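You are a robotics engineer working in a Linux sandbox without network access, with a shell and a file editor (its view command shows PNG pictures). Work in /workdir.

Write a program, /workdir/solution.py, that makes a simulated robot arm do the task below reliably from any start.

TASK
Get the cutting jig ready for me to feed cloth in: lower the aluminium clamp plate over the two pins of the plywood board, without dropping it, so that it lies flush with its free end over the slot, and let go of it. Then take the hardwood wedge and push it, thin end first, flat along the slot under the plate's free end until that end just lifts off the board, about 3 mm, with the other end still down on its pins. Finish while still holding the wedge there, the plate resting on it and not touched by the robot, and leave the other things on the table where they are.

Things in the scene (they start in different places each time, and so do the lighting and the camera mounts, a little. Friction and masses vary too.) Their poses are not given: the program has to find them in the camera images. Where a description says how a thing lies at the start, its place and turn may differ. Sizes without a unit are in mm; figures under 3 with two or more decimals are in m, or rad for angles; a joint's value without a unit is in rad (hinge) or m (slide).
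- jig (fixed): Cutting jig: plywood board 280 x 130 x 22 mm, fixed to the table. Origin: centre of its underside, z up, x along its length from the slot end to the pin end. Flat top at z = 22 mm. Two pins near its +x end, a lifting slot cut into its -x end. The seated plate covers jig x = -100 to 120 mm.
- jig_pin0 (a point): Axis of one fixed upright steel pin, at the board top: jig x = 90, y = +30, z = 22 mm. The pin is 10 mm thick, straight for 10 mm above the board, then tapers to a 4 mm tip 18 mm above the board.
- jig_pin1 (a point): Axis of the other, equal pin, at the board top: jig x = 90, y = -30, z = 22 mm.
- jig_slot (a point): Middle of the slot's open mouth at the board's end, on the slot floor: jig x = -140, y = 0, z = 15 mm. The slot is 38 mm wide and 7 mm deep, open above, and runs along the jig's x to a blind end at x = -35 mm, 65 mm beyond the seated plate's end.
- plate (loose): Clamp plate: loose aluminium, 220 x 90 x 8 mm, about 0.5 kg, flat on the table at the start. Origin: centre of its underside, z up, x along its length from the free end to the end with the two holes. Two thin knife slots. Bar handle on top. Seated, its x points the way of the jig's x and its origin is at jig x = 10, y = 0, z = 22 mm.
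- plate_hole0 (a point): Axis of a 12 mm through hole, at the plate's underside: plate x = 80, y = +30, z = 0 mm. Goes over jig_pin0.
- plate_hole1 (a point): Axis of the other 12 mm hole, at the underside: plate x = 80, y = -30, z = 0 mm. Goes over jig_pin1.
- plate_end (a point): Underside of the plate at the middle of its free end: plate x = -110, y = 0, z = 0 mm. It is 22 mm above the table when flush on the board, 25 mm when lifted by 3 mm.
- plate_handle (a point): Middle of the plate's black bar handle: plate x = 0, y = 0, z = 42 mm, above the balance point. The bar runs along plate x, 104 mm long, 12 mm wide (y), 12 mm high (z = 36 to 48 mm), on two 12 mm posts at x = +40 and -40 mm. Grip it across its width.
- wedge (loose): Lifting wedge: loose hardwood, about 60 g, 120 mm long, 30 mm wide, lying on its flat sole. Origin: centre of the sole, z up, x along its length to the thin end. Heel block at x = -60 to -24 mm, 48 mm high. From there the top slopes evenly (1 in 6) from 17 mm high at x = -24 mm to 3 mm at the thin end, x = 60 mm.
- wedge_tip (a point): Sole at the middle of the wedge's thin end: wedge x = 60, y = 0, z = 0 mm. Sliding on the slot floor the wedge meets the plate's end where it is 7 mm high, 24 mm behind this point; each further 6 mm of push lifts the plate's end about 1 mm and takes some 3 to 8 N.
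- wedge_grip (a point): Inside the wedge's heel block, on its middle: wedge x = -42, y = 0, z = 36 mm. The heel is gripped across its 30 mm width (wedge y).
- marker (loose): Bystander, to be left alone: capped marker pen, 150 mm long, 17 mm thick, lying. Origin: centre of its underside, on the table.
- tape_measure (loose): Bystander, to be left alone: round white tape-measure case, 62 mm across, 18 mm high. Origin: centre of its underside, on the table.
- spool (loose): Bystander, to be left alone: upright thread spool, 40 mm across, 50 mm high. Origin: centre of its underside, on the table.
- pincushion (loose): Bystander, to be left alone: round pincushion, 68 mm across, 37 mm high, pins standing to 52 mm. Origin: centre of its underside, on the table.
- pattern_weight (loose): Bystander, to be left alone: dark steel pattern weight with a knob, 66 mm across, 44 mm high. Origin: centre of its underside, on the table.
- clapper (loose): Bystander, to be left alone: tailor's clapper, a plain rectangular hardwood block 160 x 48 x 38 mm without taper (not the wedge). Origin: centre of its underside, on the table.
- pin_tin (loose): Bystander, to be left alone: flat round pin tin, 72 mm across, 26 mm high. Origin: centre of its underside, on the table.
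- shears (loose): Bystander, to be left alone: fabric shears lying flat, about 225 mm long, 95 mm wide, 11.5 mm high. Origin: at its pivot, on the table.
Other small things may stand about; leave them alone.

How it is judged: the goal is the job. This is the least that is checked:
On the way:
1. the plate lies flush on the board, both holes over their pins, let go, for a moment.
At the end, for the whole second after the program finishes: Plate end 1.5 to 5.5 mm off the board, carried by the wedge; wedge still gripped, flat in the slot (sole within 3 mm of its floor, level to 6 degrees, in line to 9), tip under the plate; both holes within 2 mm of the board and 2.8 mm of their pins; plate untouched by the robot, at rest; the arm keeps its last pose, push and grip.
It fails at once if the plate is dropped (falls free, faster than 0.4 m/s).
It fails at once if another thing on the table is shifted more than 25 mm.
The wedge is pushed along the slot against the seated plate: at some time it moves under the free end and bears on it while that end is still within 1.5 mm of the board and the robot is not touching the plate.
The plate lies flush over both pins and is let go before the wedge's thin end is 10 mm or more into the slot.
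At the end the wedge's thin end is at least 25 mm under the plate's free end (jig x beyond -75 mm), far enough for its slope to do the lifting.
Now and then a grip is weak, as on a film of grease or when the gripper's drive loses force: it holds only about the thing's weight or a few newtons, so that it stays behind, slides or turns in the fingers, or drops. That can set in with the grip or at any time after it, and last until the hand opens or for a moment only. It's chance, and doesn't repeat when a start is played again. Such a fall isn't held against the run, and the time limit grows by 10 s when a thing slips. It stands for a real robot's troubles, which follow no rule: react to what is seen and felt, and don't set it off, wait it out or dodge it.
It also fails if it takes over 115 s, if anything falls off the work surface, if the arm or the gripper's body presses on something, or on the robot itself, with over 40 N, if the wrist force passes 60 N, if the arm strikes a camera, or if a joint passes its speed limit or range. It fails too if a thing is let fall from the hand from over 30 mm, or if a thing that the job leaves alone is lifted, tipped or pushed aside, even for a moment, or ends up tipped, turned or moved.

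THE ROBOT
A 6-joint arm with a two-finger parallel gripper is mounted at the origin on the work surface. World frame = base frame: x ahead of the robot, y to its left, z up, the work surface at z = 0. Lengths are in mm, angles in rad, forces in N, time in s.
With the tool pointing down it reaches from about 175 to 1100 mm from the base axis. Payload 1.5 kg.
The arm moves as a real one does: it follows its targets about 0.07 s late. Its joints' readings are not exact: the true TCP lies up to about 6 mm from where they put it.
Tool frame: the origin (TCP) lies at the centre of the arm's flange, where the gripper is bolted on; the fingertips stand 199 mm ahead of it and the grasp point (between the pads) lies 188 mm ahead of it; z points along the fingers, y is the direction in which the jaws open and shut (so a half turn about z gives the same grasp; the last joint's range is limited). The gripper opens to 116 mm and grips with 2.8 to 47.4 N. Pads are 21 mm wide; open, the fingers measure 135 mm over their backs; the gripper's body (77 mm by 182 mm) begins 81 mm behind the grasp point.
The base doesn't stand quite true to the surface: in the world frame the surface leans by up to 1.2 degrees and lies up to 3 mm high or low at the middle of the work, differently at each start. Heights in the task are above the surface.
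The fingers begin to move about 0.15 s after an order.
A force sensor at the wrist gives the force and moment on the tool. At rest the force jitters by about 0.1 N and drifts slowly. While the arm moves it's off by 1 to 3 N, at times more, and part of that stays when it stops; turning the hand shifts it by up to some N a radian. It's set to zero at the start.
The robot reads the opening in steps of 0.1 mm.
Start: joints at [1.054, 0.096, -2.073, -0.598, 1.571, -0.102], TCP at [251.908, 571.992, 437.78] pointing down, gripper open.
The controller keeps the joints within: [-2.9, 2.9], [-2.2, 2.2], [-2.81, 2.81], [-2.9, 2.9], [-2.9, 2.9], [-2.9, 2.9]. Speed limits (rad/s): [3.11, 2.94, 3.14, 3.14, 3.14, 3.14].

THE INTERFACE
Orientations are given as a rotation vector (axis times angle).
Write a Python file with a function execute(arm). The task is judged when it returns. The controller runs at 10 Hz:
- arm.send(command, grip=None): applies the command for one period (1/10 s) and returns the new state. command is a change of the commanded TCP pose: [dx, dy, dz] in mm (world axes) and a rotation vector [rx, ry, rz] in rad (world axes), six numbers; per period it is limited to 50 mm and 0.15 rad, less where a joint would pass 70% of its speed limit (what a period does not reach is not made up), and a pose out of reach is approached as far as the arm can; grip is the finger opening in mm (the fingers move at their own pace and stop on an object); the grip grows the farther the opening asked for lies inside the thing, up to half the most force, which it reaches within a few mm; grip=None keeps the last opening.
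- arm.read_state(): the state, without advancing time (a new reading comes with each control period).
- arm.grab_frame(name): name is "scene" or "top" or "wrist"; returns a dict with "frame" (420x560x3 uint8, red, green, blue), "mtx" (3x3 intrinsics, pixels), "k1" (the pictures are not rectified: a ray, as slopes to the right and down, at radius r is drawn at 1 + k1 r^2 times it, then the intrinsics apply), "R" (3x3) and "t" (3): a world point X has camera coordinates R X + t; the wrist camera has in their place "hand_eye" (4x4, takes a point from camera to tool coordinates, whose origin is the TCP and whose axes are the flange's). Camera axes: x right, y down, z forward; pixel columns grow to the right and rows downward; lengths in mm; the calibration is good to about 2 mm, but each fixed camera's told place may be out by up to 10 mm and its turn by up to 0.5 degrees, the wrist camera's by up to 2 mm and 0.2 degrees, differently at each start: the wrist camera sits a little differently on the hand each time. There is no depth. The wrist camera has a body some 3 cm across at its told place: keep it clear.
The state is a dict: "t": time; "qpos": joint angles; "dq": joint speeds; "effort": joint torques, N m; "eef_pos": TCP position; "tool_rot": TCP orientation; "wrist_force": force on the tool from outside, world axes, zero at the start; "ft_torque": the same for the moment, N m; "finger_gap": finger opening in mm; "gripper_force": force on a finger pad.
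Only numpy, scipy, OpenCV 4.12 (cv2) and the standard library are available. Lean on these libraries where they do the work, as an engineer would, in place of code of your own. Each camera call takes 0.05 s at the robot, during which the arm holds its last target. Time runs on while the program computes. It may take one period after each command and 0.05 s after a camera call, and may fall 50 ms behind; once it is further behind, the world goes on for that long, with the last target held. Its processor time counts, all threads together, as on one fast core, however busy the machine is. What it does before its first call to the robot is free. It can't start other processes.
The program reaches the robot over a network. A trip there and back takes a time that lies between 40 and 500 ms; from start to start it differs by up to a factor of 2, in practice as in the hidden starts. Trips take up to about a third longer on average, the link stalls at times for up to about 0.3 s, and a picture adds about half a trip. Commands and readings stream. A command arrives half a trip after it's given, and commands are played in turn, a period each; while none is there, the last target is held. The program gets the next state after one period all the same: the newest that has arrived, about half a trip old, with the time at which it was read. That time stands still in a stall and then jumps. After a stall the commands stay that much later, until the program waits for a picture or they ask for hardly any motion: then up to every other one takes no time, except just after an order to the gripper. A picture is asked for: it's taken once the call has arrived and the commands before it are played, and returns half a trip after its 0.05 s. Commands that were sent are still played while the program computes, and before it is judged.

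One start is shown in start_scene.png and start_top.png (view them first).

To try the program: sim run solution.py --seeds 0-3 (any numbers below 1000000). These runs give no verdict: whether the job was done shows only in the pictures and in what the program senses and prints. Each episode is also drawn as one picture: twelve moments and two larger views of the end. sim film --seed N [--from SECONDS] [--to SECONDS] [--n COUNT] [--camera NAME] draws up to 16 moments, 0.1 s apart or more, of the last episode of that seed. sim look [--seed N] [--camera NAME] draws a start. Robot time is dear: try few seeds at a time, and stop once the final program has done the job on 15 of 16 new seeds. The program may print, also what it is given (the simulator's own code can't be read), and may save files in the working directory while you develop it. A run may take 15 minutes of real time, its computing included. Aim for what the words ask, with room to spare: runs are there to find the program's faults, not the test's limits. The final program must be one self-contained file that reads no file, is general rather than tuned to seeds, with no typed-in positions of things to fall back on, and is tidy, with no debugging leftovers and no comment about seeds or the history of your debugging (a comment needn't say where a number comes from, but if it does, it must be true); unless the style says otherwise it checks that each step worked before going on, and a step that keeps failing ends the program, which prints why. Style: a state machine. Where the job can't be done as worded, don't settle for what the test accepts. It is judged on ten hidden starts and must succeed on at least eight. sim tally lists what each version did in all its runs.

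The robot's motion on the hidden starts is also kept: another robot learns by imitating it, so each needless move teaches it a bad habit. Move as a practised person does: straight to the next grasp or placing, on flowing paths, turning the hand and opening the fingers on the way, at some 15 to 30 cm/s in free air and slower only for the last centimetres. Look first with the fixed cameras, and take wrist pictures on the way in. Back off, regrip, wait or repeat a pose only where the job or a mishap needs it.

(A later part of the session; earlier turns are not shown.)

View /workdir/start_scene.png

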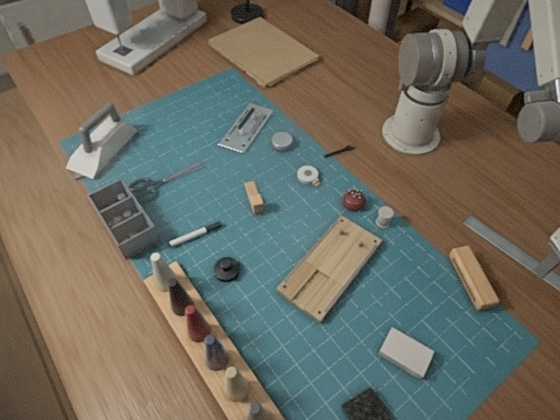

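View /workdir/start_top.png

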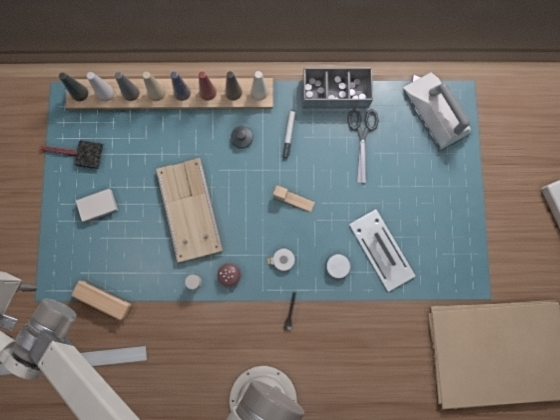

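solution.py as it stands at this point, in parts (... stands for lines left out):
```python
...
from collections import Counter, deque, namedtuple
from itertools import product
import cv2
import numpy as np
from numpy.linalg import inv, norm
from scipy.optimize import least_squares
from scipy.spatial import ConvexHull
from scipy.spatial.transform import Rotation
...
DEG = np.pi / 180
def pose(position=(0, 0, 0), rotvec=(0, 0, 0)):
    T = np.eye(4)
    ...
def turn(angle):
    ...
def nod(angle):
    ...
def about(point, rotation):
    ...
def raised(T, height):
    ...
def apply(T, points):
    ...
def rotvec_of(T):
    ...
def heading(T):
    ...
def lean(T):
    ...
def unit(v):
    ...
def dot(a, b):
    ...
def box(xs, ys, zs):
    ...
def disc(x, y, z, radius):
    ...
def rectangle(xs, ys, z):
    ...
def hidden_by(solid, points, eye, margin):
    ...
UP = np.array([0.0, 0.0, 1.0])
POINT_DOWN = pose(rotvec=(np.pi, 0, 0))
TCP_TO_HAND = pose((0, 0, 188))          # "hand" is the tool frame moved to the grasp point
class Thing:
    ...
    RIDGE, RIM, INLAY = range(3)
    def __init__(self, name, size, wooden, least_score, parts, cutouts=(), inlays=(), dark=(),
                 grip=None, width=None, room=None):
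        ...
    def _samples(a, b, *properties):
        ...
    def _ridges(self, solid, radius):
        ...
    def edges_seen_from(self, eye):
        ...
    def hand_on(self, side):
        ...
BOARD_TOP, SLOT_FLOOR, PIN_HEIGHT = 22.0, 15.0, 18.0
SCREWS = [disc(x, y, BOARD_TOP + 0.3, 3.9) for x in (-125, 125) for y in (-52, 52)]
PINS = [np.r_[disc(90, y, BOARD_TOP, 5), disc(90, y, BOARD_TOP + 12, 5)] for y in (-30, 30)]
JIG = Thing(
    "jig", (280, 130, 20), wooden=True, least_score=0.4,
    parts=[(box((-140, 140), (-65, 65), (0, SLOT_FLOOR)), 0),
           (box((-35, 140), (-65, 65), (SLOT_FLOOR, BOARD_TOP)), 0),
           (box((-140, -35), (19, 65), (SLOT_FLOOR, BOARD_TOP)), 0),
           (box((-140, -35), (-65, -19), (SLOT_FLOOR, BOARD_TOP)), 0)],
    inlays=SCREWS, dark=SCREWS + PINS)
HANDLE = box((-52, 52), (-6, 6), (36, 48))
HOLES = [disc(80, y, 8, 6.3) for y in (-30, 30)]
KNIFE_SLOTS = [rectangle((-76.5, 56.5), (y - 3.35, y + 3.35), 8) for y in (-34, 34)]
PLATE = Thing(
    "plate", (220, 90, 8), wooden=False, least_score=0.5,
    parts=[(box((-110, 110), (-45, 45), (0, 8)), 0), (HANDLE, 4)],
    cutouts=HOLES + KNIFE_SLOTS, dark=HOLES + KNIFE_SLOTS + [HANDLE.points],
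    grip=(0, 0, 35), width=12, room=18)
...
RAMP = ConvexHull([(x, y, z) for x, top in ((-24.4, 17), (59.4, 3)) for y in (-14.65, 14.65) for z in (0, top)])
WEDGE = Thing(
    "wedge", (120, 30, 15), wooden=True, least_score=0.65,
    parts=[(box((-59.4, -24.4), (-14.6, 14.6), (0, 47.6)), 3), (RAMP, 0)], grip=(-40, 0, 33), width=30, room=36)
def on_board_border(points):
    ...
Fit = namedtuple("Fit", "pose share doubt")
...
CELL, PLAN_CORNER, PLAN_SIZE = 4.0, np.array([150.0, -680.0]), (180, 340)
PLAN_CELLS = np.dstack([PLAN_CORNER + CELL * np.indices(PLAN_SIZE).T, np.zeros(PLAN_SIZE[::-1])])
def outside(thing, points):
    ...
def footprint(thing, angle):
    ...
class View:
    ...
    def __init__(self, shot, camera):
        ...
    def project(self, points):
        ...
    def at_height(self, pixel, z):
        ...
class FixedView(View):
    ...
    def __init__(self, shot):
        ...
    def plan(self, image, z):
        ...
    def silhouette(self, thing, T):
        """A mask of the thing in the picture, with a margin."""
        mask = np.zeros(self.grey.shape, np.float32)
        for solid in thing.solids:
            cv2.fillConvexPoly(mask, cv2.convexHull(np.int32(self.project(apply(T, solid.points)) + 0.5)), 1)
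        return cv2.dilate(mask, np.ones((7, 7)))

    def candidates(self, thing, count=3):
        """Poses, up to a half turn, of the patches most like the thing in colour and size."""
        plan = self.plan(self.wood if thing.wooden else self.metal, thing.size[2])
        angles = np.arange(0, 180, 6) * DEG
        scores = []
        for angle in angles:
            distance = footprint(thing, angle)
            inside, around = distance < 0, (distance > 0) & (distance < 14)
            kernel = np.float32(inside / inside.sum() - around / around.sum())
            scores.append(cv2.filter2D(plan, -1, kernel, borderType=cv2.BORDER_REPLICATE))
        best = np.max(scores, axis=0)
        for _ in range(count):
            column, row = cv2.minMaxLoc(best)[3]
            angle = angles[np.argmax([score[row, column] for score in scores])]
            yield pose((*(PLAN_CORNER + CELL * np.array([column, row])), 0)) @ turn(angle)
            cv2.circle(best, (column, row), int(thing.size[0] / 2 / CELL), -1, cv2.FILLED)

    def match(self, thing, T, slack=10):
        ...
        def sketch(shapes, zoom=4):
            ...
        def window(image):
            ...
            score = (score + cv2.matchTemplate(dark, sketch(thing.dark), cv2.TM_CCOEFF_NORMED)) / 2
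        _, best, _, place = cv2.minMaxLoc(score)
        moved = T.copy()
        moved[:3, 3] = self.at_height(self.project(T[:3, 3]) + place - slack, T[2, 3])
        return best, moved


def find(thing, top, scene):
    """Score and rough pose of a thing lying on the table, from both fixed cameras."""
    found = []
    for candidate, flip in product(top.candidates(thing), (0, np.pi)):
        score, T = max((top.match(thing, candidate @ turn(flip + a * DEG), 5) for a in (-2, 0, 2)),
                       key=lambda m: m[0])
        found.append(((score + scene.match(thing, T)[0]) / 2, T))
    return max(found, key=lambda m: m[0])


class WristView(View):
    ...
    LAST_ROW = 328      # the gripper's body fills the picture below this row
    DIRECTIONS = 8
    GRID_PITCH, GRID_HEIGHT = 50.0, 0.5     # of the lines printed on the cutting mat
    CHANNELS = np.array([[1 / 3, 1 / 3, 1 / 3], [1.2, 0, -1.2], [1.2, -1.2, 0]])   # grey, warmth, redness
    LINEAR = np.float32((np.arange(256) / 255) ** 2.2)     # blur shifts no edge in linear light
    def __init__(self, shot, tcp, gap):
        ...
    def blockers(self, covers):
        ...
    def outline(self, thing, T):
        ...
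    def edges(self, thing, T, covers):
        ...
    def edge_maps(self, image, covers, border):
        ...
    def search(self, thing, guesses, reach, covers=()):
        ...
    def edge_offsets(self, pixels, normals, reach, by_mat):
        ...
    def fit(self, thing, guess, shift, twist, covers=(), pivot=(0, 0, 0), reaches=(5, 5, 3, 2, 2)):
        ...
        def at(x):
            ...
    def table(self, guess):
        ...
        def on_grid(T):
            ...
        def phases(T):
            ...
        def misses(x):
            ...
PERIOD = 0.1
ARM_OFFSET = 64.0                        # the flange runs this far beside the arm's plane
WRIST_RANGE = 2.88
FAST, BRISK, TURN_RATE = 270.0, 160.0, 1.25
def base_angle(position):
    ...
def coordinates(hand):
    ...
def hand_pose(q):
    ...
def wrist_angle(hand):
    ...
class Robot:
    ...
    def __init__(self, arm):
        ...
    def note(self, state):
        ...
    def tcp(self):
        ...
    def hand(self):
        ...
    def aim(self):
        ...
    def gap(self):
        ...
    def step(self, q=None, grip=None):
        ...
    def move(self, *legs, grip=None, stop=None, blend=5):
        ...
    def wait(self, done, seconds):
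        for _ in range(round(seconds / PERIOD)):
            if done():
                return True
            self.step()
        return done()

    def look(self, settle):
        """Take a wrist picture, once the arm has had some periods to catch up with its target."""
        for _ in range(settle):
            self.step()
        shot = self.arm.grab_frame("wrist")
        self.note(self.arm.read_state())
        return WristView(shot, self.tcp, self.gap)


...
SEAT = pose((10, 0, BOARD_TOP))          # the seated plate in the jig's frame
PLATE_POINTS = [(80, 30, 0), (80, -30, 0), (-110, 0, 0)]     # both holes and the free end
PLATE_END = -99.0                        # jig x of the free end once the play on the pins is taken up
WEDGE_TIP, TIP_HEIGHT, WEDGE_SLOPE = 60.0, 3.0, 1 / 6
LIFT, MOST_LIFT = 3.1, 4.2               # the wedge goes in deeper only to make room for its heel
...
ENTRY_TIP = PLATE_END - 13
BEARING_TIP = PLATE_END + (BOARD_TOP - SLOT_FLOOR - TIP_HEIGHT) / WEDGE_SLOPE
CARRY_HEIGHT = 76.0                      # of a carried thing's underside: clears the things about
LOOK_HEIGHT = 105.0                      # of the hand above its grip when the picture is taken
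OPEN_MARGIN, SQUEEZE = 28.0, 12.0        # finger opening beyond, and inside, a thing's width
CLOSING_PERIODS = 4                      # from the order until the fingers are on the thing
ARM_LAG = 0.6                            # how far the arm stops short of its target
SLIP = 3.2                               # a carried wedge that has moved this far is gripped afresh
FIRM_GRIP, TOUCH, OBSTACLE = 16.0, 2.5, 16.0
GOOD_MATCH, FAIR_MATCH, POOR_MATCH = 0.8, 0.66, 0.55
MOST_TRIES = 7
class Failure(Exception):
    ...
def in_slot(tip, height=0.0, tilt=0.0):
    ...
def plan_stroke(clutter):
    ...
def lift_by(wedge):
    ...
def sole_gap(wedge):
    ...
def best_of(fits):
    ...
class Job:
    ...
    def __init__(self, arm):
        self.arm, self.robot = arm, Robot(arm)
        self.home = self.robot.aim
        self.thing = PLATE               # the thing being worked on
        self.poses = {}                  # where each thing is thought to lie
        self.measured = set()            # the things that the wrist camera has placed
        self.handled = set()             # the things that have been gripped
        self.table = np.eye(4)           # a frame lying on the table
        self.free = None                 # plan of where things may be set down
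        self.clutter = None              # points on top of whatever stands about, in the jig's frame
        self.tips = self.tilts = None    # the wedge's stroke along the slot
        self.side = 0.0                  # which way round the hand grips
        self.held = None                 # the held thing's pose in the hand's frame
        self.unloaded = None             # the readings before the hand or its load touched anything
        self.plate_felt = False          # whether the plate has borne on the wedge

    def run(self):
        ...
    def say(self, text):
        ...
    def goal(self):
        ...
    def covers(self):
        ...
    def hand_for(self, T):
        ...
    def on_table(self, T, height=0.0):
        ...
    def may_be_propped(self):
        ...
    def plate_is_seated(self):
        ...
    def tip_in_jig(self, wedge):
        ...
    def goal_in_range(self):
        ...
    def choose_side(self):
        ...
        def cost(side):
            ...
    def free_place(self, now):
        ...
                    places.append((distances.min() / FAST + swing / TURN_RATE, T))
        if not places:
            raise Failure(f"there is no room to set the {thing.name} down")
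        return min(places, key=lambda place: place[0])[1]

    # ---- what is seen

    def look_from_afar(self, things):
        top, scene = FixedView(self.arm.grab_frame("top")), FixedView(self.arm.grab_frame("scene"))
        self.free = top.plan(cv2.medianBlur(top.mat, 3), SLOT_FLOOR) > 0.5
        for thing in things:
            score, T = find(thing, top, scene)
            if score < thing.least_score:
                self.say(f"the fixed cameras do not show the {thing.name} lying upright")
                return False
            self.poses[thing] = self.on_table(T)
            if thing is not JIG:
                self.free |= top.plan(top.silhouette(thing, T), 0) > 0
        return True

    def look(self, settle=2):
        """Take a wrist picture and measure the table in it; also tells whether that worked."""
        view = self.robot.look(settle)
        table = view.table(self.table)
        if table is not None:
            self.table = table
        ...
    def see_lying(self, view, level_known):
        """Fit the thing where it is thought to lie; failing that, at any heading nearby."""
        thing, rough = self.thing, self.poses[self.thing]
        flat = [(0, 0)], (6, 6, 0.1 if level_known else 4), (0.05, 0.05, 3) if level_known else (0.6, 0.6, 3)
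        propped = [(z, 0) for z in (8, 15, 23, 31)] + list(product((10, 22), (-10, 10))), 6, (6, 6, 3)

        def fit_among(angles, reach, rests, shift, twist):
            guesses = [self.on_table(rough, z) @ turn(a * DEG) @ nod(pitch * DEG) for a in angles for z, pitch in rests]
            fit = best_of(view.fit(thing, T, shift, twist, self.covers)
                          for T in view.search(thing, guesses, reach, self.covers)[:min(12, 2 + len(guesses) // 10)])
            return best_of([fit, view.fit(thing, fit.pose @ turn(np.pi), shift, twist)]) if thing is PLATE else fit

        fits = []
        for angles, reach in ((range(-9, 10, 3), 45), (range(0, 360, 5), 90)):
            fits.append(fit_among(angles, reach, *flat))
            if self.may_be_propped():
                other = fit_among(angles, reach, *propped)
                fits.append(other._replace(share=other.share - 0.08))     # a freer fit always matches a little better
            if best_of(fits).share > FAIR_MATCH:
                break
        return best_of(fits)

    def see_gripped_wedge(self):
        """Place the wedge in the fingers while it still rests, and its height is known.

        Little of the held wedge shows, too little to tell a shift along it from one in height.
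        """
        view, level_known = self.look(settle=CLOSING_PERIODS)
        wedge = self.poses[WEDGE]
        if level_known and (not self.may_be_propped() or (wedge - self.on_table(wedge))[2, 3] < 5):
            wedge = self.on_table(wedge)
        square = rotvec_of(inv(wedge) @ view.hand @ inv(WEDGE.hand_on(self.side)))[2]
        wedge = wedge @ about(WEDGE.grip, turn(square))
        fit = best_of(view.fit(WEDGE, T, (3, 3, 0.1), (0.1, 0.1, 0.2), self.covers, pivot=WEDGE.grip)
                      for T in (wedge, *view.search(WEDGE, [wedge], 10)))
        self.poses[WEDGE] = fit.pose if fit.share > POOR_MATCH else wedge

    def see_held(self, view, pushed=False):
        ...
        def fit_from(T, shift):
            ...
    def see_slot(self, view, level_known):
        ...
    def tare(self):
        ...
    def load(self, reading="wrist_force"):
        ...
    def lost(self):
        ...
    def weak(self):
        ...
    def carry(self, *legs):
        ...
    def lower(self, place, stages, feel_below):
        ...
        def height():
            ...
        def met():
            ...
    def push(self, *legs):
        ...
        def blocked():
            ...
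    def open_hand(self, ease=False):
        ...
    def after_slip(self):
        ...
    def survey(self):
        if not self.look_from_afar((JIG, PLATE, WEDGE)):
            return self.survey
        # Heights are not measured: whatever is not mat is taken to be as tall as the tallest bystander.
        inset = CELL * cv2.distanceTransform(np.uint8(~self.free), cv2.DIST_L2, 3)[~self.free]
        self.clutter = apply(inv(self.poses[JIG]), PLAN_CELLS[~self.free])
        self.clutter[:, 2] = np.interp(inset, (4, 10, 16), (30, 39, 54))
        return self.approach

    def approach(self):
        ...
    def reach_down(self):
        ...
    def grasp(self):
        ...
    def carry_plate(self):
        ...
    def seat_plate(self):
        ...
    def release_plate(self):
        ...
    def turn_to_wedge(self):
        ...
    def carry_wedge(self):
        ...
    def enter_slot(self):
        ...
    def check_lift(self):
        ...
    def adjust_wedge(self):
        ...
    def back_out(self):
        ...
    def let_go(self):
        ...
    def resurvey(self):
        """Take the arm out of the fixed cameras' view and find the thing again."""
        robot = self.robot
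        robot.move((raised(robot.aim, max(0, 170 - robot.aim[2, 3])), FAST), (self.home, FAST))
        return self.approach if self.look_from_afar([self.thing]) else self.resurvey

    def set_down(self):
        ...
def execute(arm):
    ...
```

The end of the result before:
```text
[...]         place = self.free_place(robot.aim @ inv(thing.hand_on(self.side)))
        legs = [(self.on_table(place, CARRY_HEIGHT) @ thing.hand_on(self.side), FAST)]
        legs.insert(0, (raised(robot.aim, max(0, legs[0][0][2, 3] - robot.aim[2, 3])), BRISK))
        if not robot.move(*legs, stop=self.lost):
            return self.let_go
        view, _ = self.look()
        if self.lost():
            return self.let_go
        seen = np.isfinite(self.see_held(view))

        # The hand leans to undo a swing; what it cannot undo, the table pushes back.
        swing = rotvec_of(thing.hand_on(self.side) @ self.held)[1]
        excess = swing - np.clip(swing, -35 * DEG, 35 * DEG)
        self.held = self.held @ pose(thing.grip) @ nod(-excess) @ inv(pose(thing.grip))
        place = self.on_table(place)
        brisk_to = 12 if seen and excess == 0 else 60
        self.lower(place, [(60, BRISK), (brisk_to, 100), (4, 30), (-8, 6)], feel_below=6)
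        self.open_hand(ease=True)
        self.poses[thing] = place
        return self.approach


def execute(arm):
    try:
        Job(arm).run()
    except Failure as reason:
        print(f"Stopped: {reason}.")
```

```bash
cd /workdir && python3 - <<'E'
import re
p=open('p1.py').read()
p=p.replace('''    def candidates(self, thing, count=3):
        """Poses, up to a half turn, of the patches most like the thing in colour and size."""
        plan = self.plan(self.wood if thing.wooden else self.metal, thing.size[2])
''','''    def candidates(self, thing, where, count=3):
        """Poses, up to a half turn, of the patches most like the thing in colour and size."""
        plan = self.plan(self.wood if thing.wooden else self.metal, thing.size[2]) * where
''')
p=p.replace('''def find(thing, top, scene):
    """Score and rough pose of a thing lying on the table, from both fixed cameras."""''','''def find(thing, top, scene, where):
    """Score and rough pose, from both fixed cameras, of a thing lying in a given part of the plan."""''')
p=p.replace("top.candidates(thing), (0","top.candidates(thing, where), (0")
open('p1.py','w').write(p)
p=open('p3.py').read()
p=p.replace('''        self.free = None                 # plan of where things may be set down
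''','''        self.free = None                 # plan of the mat, less the jig and the bystanders
''')
a=p.index("    def look_from_afar");b=p.index("    def look(self")
p=p[:a]+'''    def look_from_afar(self):
        return FixedView(self.arm.grab_frame("top")), FixedView(self.arm.grab_frame("scene"))

'''+p[b:]
p=p.replace('''        if not self.look_from_afar((JIG, PLATE, WEDGE)):
            return self.survey
''','''        """Find the three things, and map what else stands about, with the fixed cameras."""
        top, scene = self.look_from_afar()
        self.free = top.plan(cv2.medianBlur(top.mat, 3), SLOT_FLOOR) > 0.5
        for thing in (JIG, PLATE, WEDGE):
            score, self.poses[thing] = find(thing, top, scene, where=True)
            if score < thing.least_score:
                self.say(f"the fixed cameras do not show the {thing.name}")
                return self.survey
            if thing is not JIG:
                self.free |= top.plan(top.silhouette(thing, self.poses[thing]), 0) > 0
''')
p=p.replace('''        return self.approach if self.look_from_afar([self.thing]) else self.resurvey
''','''        # The wedge may now lie any way up: it is told from other wood by lying where there was none.
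        score, T = find(self.thing, *self.look_from_afar(), where=self.free if self.thing is WEDGE else True)
        if score < 0.4:
            self.say(f"the fixed cameras do not show the {self.thing.name}")
            return self.resurvey
        self.poses[self.thing] = self.on_table(T)
        return self.approach
''')
a=p.index("        flat = [(0, 0)]");b=p.index("    def see_gripped_wedge")
p=p[:a]+'''        height, tilt = (0.1, 0.05) if level_known else (4, 0.6)

        # The ways it may lie: poses above the table, and how far (mm, degrees) a fit may depart from them.
        flat = [np.eye(4)], (6, 6, height), (tilt, tilt, 3)
        toppled = [pose((0, 0, WEDGE.width / 2), (a * DEG, 0, 0)) for a in (-90, 90)], (6, height, 6), (tilt, 3, tilt)
        propped = [pose((0, 0, z), (0, a * DEG, 0))
                   for z, a in (*product((8, 15, 23, 31), [0]), *product((10, 22), (-10, 10)))], 6, (6, 6, 3)

        def fit_among(angles, reach, rests, shift, twist):
            guesses = [self.on_table(rough) @ turn(a * DEG) @ rest for a in angles for rest in rests]
            fit = best_of(view.fit(thing, T, shift, twist, self.covers)
                          for T in view.search(thing, guesses, reach, self.covers)[:min(12, 2 + len(guesses) // 10)])
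            return best_of([fit, view.fit(thing, fit.pose @ turn(np.pi), shift, twist)]) if thing is PLATE else fit

        fits = []
        for angles, reach in ((range(-9, 10, 3), 45), (range(0, 360, 5), 90)):
            fits.append(fit_among(angles, reach, *flat))
            if thing is WEDGE and thing in self.handled and best_of(fits).share < GOOD_MATCH:
                fits.append(fit_among(angles, reach, *toppled))
            if self.may_be_propped():
                other = fit_among(angles, reach, *propped)
                fits.append(other._replace(share=other.share - 0.08))     # a freer fit always matches a little better
            if best_of(fits).share > FAIR_MATCH:
                break
        return best_of(fits)

'''+p[b:]
open('p3.py','w').write(p)
E
cat p1.py p2.py p3.py > solution.py
cat > t11.py <<'E'
import pickle,sys,time
from solution import *
np.set_printoptions(precision=2,suppress=True,linewidth=200)
L,S,F=pickle.load(open('data/r32.pkl','rb'))
print([(i,s[0],s[3]) for i,s in enumerate(S)])
print(np.array(S[2][1]['hand_eye']))
class A:
    def __init__(s): s.q=[]
    def read_state(s): return S[0][2]
    def grab_frame(s,n): return s.q.pop(0)
a=A();j=Job(a);a.q=[S[0][1],S[1][1]];j.survey()
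tops=[i for i,s in enumerate(S) if s[0]=='top']
i=tops[1];sc,T=find(WEDGE,FixedView(S[i][1]),FixedView(S[i+1][1]),j.free);print(sc,T[:3,3],heading(T)/DEG)
ims=[S[i][1]['frame'],S[i-1][1]['frame']]
cv2.imwrite('m.png',np.hstack(ims)[...,::-1])
st=S[i-1][2];v=WristView(S[i-1][1],pose(st['eef_pos'],st['tool_rot']),st['finger_gap'])
j.thing=WEDGE;j.handled.add(WEDGE);j.poses[JIG]=[f for f in F if f[1]=='jig'][-1][3][0];j.poses[PLATE]=j.poses[JIG]@SEAT
t=v.table(j.table);print(t is not None)
if t is not None:j.table=t
for g in ([f for f in F if f[0]==i-1][0][2],T):
    j.poses[WEDGE]=g;t0=time.time();f=j.see_lying(v,t is not None);print(f.share,f.pose[:3,3],heading(f.pose)/DEG,lean(f.pose)/DEG,time.time()-t0)
E
python3 t11.py
```

View /workdir/m.png

```text
[(0, 'top', 'survey'), (1, 'scene', 'survey'), (2, 'wrist', 'approach'), (3, 'wrist', 'carry_plate'), (4, 'wrist', 'release_plate'), (5, 'wrist', 'approach'), (6, 'wrist', 'grasp'), (7, 'wrist', 'approach'), (8, 'top', 'resurvey'), (9, 'scene', 'resurvey'), (10, 'wrist', 'approach'), (11, 'wrist', 'approach')]
[[-0.   -0.98 -0.22 65.07]
 [ 1.   -0.    0.   15.14]
 [-0.   -0.22  0.98 21.52]
 [ 0.    0.    0.    1.  ]]
0.6343371570110321 [514.07 -89.1    0.  ] 106.0
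True
0.6041666666666666 [547.96 -53.28   2.52] -101.70327830686477 0.9859567606878287 0.5383026599884033
0.675 [562.63 -57.31   3.74] -100.09510134370584 0.986363429055976 0.5732789039611816
```

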